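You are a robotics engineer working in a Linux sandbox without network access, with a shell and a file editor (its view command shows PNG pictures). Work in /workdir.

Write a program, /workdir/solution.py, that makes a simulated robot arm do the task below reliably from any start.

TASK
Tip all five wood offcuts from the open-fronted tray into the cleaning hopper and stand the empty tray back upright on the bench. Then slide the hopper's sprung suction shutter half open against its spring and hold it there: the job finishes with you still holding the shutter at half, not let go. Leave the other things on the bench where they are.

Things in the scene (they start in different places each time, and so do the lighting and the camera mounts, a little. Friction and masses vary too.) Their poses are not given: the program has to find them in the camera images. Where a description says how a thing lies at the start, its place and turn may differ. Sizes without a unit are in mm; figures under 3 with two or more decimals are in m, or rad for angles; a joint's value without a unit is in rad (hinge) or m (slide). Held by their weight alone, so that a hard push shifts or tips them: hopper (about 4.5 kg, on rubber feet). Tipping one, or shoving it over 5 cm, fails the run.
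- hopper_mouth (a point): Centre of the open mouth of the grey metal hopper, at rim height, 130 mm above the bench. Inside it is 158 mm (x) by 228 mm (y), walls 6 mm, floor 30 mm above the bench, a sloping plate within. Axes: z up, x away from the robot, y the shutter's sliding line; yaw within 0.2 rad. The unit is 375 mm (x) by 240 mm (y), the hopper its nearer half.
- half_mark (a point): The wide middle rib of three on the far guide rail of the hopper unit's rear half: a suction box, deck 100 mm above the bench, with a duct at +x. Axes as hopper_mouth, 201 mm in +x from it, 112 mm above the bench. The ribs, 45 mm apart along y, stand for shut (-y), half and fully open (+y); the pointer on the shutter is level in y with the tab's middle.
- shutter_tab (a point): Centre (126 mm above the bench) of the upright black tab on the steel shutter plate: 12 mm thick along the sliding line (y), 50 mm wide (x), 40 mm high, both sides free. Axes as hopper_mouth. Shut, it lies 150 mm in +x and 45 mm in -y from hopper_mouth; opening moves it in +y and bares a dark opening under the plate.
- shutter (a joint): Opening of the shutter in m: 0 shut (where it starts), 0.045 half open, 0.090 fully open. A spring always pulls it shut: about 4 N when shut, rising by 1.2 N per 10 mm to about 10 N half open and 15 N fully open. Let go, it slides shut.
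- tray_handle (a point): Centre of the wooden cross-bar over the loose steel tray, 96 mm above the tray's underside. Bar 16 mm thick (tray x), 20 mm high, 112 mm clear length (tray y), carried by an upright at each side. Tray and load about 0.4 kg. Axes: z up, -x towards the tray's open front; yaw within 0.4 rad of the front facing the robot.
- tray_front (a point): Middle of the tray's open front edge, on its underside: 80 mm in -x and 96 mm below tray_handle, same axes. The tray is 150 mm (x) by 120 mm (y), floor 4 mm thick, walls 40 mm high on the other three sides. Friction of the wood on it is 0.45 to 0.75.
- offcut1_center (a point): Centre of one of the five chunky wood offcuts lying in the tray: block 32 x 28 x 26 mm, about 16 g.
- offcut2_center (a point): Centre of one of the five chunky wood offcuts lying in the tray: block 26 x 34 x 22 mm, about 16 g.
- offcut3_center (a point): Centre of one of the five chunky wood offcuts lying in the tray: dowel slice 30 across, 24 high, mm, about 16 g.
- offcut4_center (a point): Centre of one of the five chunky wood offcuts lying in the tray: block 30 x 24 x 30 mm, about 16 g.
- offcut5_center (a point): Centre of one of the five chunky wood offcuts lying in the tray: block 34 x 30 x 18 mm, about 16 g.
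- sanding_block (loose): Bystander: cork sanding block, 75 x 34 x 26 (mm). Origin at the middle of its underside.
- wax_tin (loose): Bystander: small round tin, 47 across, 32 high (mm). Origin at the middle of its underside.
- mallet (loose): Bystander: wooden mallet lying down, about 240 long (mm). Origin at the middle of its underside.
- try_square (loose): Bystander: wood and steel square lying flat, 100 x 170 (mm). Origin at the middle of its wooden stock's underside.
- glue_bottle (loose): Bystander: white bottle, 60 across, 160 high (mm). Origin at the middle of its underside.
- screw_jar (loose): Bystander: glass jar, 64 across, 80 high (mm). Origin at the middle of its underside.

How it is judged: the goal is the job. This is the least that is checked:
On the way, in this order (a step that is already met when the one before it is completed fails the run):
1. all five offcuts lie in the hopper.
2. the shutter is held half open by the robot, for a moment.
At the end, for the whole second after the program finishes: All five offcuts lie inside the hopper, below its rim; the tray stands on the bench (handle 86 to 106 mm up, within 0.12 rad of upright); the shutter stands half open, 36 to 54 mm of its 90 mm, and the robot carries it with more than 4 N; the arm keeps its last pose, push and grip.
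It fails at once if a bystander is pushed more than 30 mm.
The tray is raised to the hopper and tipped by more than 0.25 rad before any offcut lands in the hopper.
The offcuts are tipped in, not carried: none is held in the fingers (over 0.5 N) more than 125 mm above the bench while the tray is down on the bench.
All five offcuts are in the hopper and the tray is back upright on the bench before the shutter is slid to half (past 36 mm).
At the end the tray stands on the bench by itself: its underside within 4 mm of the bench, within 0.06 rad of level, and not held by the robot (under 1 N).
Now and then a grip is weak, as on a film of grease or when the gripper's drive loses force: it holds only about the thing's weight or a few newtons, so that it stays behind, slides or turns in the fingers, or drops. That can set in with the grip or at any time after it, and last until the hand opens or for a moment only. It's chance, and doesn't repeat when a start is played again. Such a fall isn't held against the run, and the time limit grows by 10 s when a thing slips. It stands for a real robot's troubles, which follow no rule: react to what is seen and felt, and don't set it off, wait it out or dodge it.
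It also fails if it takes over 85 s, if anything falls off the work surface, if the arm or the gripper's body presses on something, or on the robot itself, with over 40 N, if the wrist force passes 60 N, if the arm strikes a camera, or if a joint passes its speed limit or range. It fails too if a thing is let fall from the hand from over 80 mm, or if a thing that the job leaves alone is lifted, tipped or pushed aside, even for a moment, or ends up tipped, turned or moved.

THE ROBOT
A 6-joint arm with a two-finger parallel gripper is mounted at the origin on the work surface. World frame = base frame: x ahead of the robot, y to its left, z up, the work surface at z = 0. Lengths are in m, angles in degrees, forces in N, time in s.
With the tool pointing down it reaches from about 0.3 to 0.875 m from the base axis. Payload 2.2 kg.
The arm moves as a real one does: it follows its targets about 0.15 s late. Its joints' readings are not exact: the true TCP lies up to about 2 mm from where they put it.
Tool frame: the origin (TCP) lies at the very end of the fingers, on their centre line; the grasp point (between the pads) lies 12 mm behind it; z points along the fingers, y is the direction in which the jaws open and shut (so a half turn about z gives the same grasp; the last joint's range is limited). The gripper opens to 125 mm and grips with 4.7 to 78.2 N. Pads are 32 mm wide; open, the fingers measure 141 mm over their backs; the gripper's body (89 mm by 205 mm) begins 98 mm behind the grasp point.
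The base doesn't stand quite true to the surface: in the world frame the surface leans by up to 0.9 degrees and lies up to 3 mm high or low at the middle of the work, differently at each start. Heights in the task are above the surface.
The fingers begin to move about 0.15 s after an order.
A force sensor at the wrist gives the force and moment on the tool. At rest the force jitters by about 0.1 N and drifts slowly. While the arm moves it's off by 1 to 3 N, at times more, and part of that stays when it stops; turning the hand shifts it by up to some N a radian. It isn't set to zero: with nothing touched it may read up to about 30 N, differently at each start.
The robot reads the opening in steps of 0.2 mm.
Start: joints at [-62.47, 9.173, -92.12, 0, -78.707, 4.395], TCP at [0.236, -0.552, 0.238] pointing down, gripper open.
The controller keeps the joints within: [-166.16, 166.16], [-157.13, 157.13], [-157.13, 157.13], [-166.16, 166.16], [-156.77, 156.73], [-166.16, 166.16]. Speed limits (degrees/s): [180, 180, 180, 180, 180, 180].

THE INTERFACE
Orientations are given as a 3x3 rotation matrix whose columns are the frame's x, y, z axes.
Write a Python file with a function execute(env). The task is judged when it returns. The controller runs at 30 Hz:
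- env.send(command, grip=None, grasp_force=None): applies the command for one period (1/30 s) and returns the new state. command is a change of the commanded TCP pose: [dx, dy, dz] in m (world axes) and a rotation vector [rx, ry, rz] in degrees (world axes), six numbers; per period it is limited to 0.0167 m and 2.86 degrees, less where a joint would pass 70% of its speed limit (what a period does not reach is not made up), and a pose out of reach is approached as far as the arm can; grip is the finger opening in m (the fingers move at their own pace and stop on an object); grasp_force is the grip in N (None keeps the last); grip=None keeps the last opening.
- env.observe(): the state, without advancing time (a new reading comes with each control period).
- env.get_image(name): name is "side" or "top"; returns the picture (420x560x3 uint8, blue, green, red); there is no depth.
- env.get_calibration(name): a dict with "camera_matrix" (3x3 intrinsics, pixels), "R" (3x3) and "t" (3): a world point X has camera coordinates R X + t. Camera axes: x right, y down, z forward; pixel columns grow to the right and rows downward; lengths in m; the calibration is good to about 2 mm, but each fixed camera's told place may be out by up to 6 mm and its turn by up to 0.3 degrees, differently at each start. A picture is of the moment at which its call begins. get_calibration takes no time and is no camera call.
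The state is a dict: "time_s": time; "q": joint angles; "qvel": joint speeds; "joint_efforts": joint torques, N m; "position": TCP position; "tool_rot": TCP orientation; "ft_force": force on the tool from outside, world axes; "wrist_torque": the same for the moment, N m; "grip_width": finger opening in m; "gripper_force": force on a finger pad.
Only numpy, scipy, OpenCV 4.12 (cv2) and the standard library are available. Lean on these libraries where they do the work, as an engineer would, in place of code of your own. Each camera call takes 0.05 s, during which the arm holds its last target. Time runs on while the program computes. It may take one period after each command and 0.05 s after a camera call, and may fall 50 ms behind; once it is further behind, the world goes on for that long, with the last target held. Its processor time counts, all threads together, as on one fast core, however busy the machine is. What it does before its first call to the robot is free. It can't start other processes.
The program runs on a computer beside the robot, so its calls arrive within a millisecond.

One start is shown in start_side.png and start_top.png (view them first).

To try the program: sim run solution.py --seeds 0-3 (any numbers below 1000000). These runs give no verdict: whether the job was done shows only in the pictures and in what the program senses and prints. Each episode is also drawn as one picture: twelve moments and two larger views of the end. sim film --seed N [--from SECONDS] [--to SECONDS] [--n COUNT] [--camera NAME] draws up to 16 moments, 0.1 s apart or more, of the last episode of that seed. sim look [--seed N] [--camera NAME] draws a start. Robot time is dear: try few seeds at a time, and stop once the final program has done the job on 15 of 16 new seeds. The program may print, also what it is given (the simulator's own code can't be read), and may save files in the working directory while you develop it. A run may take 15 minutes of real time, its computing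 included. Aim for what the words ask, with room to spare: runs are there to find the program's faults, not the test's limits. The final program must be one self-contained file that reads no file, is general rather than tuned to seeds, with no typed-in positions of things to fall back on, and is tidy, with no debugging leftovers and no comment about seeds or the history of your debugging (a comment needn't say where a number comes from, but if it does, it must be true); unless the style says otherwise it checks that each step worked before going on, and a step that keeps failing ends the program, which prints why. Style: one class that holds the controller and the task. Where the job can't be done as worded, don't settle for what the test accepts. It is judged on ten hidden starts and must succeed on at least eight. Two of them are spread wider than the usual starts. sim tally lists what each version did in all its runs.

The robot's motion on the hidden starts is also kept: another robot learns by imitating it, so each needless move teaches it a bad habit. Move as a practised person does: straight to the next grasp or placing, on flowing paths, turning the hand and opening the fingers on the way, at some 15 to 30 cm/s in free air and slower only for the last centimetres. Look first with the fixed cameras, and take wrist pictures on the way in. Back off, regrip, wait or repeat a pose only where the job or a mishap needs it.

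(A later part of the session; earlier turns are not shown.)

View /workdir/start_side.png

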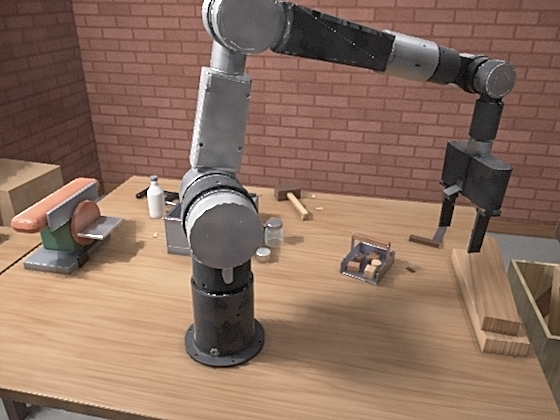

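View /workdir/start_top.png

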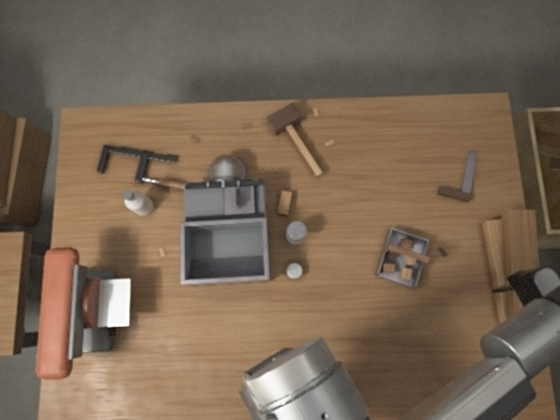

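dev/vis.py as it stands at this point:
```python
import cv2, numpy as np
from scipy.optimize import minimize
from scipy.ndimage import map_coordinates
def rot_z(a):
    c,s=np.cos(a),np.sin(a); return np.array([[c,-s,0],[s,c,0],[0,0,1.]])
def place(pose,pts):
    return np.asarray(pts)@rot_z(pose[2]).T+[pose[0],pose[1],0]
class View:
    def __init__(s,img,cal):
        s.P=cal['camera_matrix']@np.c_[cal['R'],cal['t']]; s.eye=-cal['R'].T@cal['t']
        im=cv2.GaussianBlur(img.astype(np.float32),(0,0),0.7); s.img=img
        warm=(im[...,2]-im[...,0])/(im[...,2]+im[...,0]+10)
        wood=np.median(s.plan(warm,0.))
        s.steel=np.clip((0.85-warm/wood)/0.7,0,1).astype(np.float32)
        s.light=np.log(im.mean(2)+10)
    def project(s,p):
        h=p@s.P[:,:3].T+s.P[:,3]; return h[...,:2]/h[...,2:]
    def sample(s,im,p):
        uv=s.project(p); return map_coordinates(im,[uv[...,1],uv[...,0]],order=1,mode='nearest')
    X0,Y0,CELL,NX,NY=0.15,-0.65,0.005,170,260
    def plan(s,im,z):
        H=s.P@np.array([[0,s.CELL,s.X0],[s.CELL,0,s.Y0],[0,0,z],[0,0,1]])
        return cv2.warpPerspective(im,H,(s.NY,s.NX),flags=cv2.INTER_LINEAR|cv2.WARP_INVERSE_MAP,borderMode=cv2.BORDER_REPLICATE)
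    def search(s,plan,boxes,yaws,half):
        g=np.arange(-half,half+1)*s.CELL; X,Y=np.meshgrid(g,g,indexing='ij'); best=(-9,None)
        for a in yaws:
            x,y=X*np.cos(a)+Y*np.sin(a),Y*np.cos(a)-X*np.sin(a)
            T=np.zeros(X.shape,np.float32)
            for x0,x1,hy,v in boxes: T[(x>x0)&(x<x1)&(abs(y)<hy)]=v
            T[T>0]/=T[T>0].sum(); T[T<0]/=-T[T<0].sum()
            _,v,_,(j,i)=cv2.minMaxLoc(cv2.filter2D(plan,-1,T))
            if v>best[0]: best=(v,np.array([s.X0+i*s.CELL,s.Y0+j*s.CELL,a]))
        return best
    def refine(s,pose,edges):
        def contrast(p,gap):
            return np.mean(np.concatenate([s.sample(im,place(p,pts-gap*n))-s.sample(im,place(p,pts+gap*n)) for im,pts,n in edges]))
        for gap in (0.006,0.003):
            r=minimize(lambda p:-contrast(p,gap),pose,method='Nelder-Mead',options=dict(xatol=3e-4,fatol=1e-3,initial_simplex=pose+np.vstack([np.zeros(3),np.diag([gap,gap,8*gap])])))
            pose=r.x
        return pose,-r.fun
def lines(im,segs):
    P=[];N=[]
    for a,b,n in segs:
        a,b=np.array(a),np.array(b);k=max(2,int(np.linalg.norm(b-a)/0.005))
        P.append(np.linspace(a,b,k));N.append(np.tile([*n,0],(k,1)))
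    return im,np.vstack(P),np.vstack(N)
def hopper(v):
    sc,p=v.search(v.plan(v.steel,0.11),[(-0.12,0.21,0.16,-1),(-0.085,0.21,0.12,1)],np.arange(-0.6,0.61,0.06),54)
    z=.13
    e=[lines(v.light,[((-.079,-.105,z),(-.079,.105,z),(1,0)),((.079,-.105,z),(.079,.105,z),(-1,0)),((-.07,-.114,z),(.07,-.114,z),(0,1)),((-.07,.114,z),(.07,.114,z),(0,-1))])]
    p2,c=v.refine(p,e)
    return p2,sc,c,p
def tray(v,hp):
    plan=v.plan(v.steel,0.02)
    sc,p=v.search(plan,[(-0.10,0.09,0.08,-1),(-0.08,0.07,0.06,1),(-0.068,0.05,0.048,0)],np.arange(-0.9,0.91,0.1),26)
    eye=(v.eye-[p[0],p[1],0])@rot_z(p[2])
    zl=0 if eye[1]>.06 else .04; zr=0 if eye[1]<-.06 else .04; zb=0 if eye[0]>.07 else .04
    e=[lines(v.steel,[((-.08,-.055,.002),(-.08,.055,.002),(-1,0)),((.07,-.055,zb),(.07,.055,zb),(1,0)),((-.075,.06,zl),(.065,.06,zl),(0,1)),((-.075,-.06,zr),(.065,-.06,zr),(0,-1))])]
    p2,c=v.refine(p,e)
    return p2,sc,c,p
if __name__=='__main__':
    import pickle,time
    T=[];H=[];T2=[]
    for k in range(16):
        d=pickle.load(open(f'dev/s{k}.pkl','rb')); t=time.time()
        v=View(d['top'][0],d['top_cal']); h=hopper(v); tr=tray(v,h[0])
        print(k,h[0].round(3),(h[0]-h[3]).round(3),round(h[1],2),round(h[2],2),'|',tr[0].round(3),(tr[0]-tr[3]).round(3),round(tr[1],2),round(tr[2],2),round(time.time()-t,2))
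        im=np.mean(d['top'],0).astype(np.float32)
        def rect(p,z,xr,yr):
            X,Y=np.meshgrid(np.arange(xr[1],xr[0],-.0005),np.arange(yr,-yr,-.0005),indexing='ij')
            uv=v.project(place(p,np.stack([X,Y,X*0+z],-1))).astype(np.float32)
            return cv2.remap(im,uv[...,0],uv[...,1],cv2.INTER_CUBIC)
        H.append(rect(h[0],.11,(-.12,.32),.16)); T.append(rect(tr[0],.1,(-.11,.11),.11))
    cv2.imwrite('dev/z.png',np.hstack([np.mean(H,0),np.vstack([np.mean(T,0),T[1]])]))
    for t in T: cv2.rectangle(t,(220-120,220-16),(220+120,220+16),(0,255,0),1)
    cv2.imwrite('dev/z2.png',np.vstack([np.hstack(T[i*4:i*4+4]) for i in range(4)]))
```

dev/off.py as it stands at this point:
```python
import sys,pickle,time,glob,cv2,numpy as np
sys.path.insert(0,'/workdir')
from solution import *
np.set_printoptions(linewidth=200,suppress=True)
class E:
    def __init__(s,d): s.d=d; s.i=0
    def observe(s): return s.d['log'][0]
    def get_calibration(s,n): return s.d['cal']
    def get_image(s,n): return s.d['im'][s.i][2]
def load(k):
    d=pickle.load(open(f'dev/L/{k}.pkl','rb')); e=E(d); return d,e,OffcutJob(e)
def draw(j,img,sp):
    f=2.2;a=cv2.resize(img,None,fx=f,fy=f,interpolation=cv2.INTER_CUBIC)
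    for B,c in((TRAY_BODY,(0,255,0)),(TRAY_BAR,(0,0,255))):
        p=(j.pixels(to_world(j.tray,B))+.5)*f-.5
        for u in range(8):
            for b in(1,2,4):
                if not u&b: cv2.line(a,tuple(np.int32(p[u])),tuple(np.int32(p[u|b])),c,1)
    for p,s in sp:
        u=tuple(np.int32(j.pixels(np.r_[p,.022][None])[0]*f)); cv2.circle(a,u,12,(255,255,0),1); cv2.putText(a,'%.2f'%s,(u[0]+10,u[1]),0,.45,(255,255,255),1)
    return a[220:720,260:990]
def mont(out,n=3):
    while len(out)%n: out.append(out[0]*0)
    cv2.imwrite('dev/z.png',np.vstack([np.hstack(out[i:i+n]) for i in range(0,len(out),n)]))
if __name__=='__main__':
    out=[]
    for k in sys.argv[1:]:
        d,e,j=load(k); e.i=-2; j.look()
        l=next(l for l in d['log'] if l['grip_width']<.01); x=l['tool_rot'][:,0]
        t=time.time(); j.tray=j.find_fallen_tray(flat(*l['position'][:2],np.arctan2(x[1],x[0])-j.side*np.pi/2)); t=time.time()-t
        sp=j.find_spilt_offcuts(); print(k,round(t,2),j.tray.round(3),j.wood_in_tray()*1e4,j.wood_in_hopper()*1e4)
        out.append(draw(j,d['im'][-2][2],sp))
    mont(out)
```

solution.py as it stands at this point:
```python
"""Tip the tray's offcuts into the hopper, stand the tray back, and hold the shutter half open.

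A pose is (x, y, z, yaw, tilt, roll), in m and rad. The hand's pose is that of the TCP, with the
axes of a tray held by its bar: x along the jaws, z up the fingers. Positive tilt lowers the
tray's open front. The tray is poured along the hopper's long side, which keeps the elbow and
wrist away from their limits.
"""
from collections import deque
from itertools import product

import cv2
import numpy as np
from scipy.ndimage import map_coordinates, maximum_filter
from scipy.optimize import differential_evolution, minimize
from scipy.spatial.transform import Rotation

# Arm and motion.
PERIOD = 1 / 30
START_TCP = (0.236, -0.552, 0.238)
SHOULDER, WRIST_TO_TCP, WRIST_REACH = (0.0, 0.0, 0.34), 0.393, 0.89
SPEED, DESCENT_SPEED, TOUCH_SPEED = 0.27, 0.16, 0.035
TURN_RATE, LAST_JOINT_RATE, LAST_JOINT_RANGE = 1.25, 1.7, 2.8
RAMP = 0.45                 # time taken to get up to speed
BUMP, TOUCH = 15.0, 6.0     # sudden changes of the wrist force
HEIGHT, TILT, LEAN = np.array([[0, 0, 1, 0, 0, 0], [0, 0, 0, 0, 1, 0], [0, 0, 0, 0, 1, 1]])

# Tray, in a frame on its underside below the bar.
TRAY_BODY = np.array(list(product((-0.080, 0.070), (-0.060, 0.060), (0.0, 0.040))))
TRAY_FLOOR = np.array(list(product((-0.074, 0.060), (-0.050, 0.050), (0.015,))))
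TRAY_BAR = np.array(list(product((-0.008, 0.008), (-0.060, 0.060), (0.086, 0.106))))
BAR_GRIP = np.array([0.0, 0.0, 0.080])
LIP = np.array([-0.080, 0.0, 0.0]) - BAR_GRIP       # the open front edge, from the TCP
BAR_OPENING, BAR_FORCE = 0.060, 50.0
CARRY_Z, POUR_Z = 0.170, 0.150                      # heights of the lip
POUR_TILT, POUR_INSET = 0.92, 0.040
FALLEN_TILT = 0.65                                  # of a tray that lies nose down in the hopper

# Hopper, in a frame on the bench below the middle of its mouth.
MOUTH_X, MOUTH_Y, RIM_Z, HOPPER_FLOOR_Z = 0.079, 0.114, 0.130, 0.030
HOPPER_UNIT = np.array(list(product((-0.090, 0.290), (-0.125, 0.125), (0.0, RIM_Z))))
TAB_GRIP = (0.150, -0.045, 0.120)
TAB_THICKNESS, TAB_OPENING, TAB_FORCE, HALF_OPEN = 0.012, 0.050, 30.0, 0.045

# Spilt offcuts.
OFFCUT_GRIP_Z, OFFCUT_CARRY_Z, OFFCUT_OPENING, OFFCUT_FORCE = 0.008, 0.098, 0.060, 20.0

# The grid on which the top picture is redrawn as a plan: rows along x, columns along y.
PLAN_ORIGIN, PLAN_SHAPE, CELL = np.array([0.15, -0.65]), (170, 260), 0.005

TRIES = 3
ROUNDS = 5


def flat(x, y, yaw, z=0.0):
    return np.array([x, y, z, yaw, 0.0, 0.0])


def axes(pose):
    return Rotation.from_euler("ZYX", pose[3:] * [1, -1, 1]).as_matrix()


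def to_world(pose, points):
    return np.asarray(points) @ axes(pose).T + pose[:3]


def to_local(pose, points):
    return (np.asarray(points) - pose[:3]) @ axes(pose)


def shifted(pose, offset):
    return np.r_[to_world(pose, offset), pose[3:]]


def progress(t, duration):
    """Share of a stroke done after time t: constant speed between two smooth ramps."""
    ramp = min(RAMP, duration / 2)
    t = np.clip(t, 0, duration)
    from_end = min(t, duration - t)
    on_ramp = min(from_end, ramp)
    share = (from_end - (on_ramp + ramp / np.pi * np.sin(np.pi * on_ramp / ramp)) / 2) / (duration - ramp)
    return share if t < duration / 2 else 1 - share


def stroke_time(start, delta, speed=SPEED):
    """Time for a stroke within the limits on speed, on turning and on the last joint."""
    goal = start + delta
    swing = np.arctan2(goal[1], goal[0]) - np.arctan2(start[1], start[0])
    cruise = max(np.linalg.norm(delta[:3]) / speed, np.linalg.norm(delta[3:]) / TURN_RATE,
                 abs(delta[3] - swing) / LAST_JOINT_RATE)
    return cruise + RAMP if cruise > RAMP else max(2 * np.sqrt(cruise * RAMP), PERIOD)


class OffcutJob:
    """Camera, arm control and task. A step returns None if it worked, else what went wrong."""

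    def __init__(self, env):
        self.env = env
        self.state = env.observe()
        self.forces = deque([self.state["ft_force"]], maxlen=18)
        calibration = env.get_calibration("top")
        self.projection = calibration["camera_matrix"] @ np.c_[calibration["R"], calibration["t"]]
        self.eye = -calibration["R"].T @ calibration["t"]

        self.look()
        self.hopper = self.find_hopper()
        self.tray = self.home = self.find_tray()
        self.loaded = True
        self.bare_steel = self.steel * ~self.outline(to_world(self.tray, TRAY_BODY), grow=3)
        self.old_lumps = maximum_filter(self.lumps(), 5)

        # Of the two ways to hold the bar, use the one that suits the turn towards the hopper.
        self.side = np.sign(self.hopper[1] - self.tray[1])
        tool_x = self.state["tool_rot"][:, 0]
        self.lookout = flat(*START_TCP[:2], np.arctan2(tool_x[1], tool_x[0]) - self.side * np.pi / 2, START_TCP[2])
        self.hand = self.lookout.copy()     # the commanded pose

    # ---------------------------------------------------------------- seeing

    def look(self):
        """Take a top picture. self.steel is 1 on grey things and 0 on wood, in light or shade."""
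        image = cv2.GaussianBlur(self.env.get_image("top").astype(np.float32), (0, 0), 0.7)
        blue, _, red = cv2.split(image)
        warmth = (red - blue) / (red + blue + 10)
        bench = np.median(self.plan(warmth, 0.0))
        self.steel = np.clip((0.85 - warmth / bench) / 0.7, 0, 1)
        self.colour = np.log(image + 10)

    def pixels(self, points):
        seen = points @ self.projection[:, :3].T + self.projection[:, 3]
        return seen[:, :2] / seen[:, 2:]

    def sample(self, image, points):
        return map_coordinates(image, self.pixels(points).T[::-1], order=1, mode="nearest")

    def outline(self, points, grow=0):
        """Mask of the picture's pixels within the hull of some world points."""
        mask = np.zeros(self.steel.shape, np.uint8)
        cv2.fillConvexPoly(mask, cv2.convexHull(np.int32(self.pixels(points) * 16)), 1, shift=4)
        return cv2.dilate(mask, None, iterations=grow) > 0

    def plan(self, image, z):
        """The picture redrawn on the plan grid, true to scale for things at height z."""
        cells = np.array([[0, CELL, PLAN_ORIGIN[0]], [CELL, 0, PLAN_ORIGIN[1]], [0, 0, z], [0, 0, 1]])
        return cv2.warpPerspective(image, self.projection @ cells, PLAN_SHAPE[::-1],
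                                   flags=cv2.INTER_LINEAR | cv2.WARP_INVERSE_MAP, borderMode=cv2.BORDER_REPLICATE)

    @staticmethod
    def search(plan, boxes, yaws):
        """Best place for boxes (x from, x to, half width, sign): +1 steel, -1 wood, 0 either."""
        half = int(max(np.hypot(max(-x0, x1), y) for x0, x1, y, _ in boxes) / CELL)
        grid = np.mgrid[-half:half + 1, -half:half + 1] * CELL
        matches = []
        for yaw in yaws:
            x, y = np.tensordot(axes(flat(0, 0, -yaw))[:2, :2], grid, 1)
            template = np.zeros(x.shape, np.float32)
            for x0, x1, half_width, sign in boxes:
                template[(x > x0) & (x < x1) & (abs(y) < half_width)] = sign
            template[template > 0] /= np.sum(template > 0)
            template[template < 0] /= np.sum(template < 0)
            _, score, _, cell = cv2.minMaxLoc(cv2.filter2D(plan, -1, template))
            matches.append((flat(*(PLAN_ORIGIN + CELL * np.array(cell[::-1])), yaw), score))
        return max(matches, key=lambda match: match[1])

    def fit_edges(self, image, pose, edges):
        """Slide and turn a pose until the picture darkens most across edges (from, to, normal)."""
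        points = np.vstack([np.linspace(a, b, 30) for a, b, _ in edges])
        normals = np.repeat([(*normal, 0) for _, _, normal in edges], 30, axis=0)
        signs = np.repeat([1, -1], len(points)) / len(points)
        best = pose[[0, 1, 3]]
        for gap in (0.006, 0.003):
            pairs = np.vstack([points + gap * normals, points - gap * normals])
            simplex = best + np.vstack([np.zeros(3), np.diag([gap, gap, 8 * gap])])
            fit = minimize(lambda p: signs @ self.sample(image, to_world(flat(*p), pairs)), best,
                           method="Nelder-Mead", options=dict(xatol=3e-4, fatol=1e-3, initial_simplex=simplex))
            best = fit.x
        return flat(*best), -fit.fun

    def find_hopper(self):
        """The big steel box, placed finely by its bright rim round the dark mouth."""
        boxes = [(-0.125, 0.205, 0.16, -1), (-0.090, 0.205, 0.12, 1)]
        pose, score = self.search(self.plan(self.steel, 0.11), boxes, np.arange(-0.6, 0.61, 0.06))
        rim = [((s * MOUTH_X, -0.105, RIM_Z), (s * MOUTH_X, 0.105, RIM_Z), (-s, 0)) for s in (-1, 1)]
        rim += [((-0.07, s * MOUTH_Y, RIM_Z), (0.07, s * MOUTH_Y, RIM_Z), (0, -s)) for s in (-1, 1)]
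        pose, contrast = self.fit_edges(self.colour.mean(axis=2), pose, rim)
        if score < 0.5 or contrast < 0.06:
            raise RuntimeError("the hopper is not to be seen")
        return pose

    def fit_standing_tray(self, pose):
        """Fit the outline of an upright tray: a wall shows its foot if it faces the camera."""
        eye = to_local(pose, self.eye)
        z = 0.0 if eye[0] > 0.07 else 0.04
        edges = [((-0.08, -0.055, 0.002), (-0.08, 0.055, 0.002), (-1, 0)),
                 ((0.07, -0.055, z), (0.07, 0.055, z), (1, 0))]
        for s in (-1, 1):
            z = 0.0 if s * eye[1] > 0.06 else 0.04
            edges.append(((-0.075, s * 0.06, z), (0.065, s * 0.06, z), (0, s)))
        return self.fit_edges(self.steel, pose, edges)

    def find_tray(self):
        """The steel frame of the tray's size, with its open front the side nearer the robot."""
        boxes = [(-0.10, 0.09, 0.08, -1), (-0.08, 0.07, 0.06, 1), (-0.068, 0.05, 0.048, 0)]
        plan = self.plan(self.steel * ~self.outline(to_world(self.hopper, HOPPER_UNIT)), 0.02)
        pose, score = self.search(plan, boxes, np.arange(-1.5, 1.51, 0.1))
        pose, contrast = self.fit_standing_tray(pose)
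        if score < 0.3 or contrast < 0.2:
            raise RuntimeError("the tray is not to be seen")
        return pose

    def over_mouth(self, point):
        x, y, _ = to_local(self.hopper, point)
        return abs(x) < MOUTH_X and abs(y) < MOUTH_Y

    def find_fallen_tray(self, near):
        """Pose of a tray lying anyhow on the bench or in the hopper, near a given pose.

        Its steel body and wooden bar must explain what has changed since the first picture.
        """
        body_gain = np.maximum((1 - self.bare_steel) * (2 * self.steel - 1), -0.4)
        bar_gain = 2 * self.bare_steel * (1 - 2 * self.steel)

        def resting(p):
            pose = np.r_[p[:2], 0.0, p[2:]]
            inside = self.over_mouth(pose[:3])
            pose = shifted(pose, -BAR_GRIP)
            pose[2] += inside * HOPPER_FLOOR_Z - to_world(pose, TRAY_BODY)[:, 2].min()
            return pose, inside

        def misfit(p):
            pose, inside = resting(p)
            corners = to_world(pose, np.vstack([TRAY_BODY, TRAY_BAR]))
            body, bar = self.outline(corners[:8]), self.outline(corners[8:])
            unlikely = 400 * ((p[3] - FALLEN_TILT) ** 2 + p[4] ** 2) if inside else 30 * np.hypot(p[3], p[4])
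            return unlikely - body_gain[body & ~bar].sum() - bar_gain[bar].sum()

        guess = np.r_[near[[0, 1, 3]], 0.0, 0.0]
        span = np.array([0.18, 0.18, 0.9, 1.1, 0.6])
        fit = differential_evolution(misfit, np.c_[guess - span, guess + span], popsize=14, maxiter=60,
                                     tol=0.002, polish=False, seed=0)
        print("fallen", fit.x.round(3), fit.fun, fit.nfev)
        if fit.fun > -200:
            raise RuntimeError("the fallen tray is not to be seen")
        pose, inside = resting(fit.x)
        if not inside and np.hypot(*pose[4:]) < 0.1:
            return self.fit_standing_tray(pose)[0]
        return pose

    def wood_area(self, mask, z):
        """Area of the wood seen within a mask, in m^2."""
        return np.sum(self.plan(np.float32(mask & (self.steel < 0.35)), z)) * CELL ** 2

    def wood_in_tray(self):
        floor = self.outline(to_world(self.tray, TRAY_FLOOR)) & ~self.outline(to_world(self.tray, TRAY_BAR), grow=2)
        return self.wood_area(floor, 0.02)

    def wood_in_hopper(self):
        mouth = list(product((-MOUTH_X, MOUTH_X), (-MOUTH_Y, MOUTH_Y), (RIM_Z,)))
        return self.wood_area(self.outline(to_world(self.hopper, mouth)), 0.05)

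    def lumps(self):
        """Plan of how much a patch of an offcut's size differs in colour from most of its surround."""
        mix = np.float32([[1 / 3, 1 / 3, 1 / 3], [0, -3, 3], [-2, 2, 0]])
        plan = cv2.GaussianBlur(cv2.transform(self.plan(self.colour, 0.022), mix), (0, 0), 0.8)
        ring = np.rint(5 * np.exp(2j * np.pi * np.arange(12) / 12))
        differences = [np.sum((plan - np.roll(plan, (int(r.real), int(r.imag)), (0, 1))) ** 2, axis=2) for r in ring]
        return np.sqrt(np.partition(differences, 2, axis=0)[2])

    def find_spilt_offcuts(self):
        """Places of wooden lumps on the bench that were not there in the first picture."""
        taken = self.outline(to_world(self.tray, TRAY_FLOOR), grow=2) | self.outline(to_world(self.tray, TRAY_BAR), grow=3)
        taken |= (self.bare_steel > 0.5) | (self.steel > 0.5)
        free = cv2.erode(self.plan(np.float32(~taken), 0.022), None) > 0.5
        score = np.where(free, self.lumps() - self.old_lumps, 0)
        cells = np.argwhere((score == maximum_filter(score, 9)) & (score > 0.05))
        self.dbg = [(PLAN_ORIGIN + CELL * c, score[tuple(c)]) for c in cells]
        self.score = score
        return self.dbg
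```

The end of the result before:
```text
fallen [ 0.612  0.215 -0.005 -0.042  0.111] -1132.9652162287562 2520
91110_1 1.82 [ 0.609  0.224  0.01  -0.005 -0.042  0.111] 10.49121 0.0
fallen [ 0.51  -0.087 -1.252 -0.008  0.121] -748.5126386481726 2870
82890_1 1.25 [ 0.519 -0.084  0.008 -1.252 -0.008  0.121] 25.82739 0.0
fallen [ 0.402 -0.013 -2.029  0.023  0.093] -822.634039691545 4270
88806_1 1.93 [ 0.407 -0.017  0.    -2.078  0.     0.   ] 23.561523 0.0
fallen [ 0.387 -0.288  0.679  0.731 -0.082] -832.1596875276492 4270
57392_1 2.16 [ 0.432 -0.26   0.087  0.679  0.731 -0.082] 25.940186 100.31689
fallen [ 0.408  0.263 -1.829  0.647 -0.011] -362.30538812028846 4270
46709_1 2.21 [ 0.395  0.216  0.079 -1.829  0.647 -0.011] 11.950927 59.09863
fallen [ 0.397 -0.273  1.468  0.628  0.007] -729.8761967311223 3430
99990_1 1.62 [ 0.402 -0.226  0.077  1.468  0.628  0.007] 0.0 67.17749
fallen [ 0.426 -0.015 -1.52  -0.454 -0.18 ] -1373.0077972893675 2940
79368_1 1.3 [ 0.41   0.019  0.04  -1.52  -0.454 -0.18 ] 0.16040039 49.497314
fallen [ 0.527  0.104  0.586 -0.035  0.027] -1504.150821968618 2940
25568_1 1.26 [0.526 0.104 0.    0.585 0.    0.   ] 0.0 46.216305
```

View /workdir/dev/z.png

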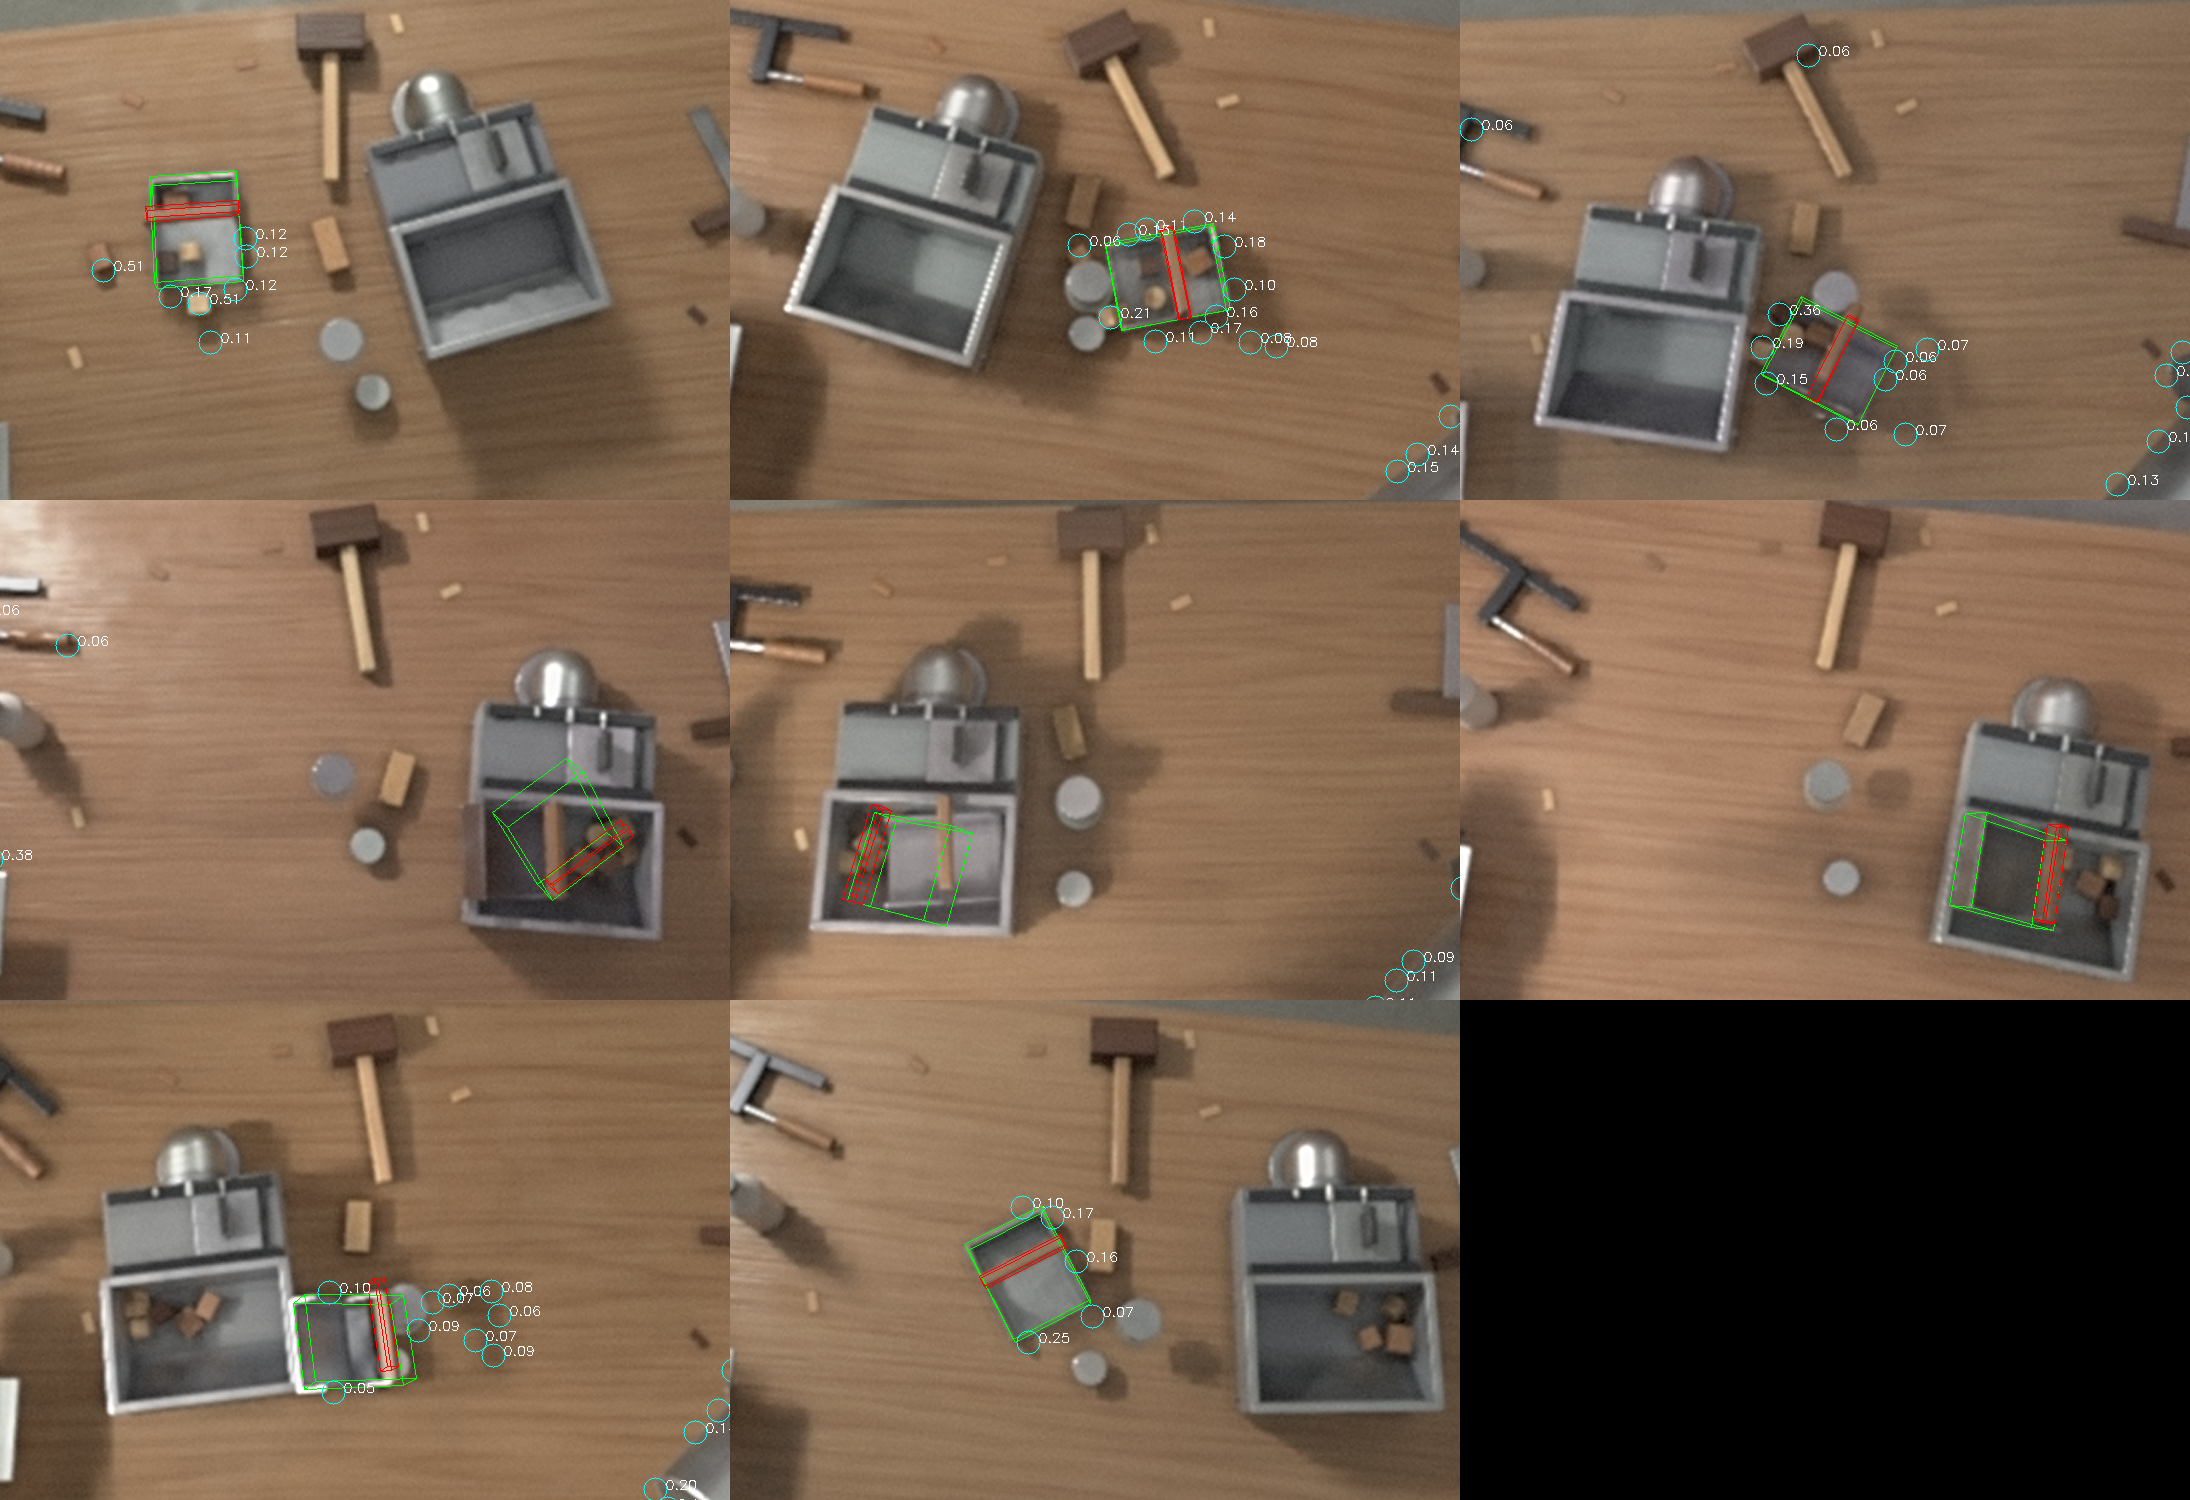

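```bash
cd /workdir; python3 - <<'E'
s=open('solution.py').read()
a=s.index("    def over_mouth"); 
s=s[:a]+'''    def find_tray_in_hopper(self):
        """A tray that fell into the hopper lies nose down, with its bar near the middle of the mouth."""
        middle = to_world(self.hopper, list(product((-0.09, 0.09), (-0.06, 0.06), (FALLEN_BAR_Z,))))
        plan = self.plan((1 - self.steel) * self.outline(middle), FALLEN_BAR_Z)
        boxes = [(-0.030, 0.030, 0.06, -1), (-0.010, 0.010, 0.06, 1)]
        bar, score = self.search(plan, boxes, self.hopper[3] - self.side * np.pi / 2 + np.arange(-0.3, 0.31, 0.05))
        print("bar", bar, score)
        if score < 0.3:
            raise RuntimeError("the fallen tray is not to be seen")
        return shifted(bar + HEIGHT * FALLEN_BAR_Z + TILT * FALLEN_TILT, -TRAY_BAR.mean(axis=0))

    def find_fallen_tray(self, near):
        """The pose at which the tray's body and bar best explain what is new since the first picture."""
        body_gain = np.maximum((1 - self.bare_steel) * (2 * self.steel - 1), -0.4)
        bar_gain = 2 * self.bare_steel * (1 - 2 * self.steel)

        def on_bench(p):
            pose = shifted(np.r_[p[:2], 0.0, p[2:]], -BAR_GRIP)
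            return pose - HEIGHT * to_world(pose, TRAY_BODY)[:, 2].min()

        def misfit(p):
            corners = to_world(on_bench(p), np.vstack([TRAY_BODY, TRAY_BAR]))
            body, bar = self.outline(corners[:8]), self.outline(corners[8:])
            return 50 * abs(p[3]) + 200 * abs(p[4]) - body_gain[body & ~bar].sum() - bar_gain[bar].sum()

        around = self.outline(near[:3] * [1, 1, 0] + list(product((-0.25, 0.25), (-0.25, 0.25), (0,))))
        if self.area(around & (body_gain > 0.5)) < 0.005:
            return self.find_tray_in_hopper()
        guess, span = np.r_[near[[0, 1, 3]], 0, 0], np.array([0.18, 0.18, 0.9, 1.0, 0.6])
        fit = differential_evolution(misfit, np.c_[guess - span, guess + span], popsize=14, maxiter=60,
                                     tol=0.002, polish=False, seed=0)
        pose = on_bench(fit.x)
        print("fallen", pose.round(3), fit.fun)
        return self.fit_standing_tray(pose)[0] if np.hypot(*pose[4:]) < 0.13 else pose

    def area(self, mask):
        """Area that a mask of the picture covers just above the bench, in m^2."""
        return np.sum(self.plan(np.float32(mask), 0.03)) * CELL ** 2

    def wood_in_tray(self):
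        floor = self.outline(to_world(self.tray, TRAY_FLOOR)) & ~self.outline(to_world(self.tray, TRAY_BAR), grow=2)
        return self.area(floor & (self.steel < 0.35))

    def wood_in_hopper(self):
        mouth = list(product((-MOUTH_X, MOUTH_X), (-MOUTH_Y, MOUTH_Y), (RIM_Z,)))
        return self.area(self.outline(to_world(self.hopper, mouth)) & (self.steel < 0.35))

    def find_spilt_offcuts(self):
        """Poses of wooden things with four edges of an offcut's size that are new on the bench."""
        change = self.colour - self.first_colour
        change = cv2.blur(np.linalg.norm(cv2.transform(change - np.median(change, axis=(0, 1)), COLOUR_MIX), axis=2), (7, 7))
        tray = self.outline(to_world(self.tray, TRAY_BODY), grow=1) | self.outline(to_world(self.tray, TRAY_BAR), grow=3)
        possible = (change > 0.12) & (cv2.dilate(self.steel, None) < 0.5) & ~tray
        cells = np.argwhere(cv2.resize(self.plan(np.float32(possible), OFFCUT_TOP_Z), None, fx=2, fy=2) > 0.5)
        centres = np.c_[PLAN_ORIGIN + CELL * (cells - 0.5) / 2, np.full(len(cells), OFFCUT_TOP_Z)]
        channels = cv2.split(cv2.transform(self.colour, COLOUR_MIX))

        def edge(yaw):
            inner, outer = (centres[:, None] + to_world(flat(0, 0, yaw), [(r, s, 0) for s in (-0.006, 0, 0.006)])
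                            for r in (0.010, 0.019))
            steps = [self.sample(c, inner.reshape(-1, 3)) - self.sample(c, outer.reshape(-1, 3)) for c in channels]
            return np.linalg.norm(steps, axis=0).reshape(-1, 3).mean(axis=1)

        yaws = np.arange(24) * np.pi / 12
        scores = np.prod(np.reshape([edge(yaw) for yaw in yaws], (4, 6, -1)), axis=0) ** 0.25
        found = []
        self.dbg = []
        while scores.size and scores.max() > 0.1:
            turn, best = np.unravel_index(scores.argmax(), scores.shape)
            found.append(flat(*centres[best, :2], yaws[turn]))
            self.dbg.append((centres[best, :2], scores.max()))
            scores[:, np.linalg.norm(centres - centres[best], axis=1) < 0.028] = 0
        return found
'''
s=s.replace("self.old_lumps = maximum_filter(self.lumps(), 5)","self.first_colour = self.colour").replace(", maximum_filter","")
s=s.replace("FALLEN_TILT = 0.65                                  # of","FALLEN_TILT, FALLEN_BAR_Z = 0.65, 0.153             # of")
s=s.replace("# Spilt offcuts.\n","# Spilt offcuts.\nOFFCUT_TOP_Z = 0.024\nCOLOUR_MIX = np.float32([[1 / 3, 1 / 3, 1 / 3], [0, -3, 3], [-2, 2, 0]])    # brightness and two hues\n")
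open('solution.py','w').write(s)
E
sed -i 's/sp=j.find_spilt_offcuts();/t2=time.time();j.find_spilt_offcuts();sp=j.dbg;print(time.time()-t2);/' dev/off.py
python3 dev/off.py 91110_1 82890_1 88806_1 57392_1 46709_1 99990_1 79368_1 25568_1
cat > dev/nom.py <<'E'
import sys; sys.path.insert(0,'dev')
from off import *
out=[]
for k in sys.argv[1:]:
    d,e,j=load(k); w0=j.wood_in_tray(); e.i=1; j.look(); h=j.wood_in_hopper(); e.i=2; j.look(); p,c=j.fit_standing_tray(j.tray); dp=p-j.tray; j.tray=p
    print(k,'hopper %.1f tray %.1f (was %.1f) contrast %.2f'%(h*1e4,j.wood_in_tray()*1e4,w0*1e4,c),dp[[0,1,3]].round(3))
    u,v=np.int32(j.pixels(j.hopper[None,:3]+[0,0,.1])[0]); out.append(cv2.resize(d['im'][1][2][v-50:v+50,u-60:u+60],None,fx=3,fy=3,interpolation=cv2.INTER_CUBIC))
while len(out)%4: out.append(out[0]*0)
cv2.imwrite('dev/z2.png',np.vstack([np.hstack(out[i:i+4]) for i in range(0,len(out),4)]))
E
python3 dev/nom.py 91110_0 82890_0 88806_0 57392_0 46709_0 99990_0 79368_0 25568_0
```

View /workdir/dev/z.png

View /workdir/dev/z2.png

```text
fallen [ 0.611  0.222  0.002 -0.01  -0.028  0.003] -1118.8125113052702
0.10632610321044922
91110_1 1.87 [ 0.611  0.224  0.    -0.014  0.     0.   ] 12.635498 0.0
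fallen [ 0.52  -0.084  0.001 -1.241 -0.005  0.01 ] -731.4980809443019
0.3034372329711914
82890_1 1.64 [ 0.52  -0.087  0.    -1.255  0.     0.   ] 25.01001 0.0
fallen [ 0.403 -0.016  0.002 -2.011  0.025 -0.   ] -821.510305814285
0.24814462661743164
88806_1 1.8 [ 0.407 -0.017  0.    -2.104  0.     0.   ] 23.1853 0.0
bar [ 0.39       -0.25        0.          1.48605768  0.          0.        ] 0.5975200533866882
0.20625019073486328
57392_1 0.04 [ 0.395 -0.192  0.077  1.486  0.65   0.   ] 8.119873 102.81152
bar [ 0.425       0.175       0.         -1.52140824  0.          0.        ] 0.6904603242874146
0.21218538284301758
46709_1 0.04 [ 0.428  0.117  0.077 -1.521  0.65   0.   ] 12.346924 59.504883
bar [ 0.4        -0.285       0.          1.50905988  0.          0.        ] 0.6254013180732727
0.3353404998779297
99990_1 0.04 [ 0.404 -0.227  0.077  1.509  0.65   0.   ] 0.0 68.940186
fallen [ 0.411  0.028  0.042 -1.481 -0.554 -0.1  ] -1342.4920225559276
0.2344045639038086
79368_1 1.03 [ 0.411  0.028  0.042 -1.481 -0.554 -0.1  ] 0.0 50.75952
fallen [ 0.524  0.104  0.003  0.575 -0.044 -0.003] -1504.2864061599532
0.22854948043823242
25568_1 1.09 [0.526 0.104 0.    0.584 0.    0.   ] 0.0 47.51587
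91110_0 hopper 37.8 tray 0.0 (was 31.5) contrast 0.49 [-0.006  0.003 -0.001]
82890_0 hopper 49.8 tray 0.0 (was 43.2) contrast 0.47 [ 0.     0.    -0.001]
88806_0 hopper 30.9 tray 0.0 (was 30.0) contrast 0.50 [-0.005  0.001 -0.   ]
57392_0 hopper 50.8 tray 0.0 (was 39.5) contrast 0.50 [ 0.001  0.    -0.013]
46709_0 hopper 48.0 tray 0.0 (was 44.1) contrast 0.44 [ 0.001 -0.001  0.008]
99990_0 hopper 50.6 tray 0.0 (was 38.5) contrast 0.45 [ 0.001  0.001 -0.01 ]
79368_0 hopper 50.9 tray 0.0 (was 30.0) contrast 0.53 [-0.001  0.    -0.007]
25568_0 hopper 53.3 tray 0.0 (was 34.8) contrast 0.55 [ 0.005  0.    -0.006]
```

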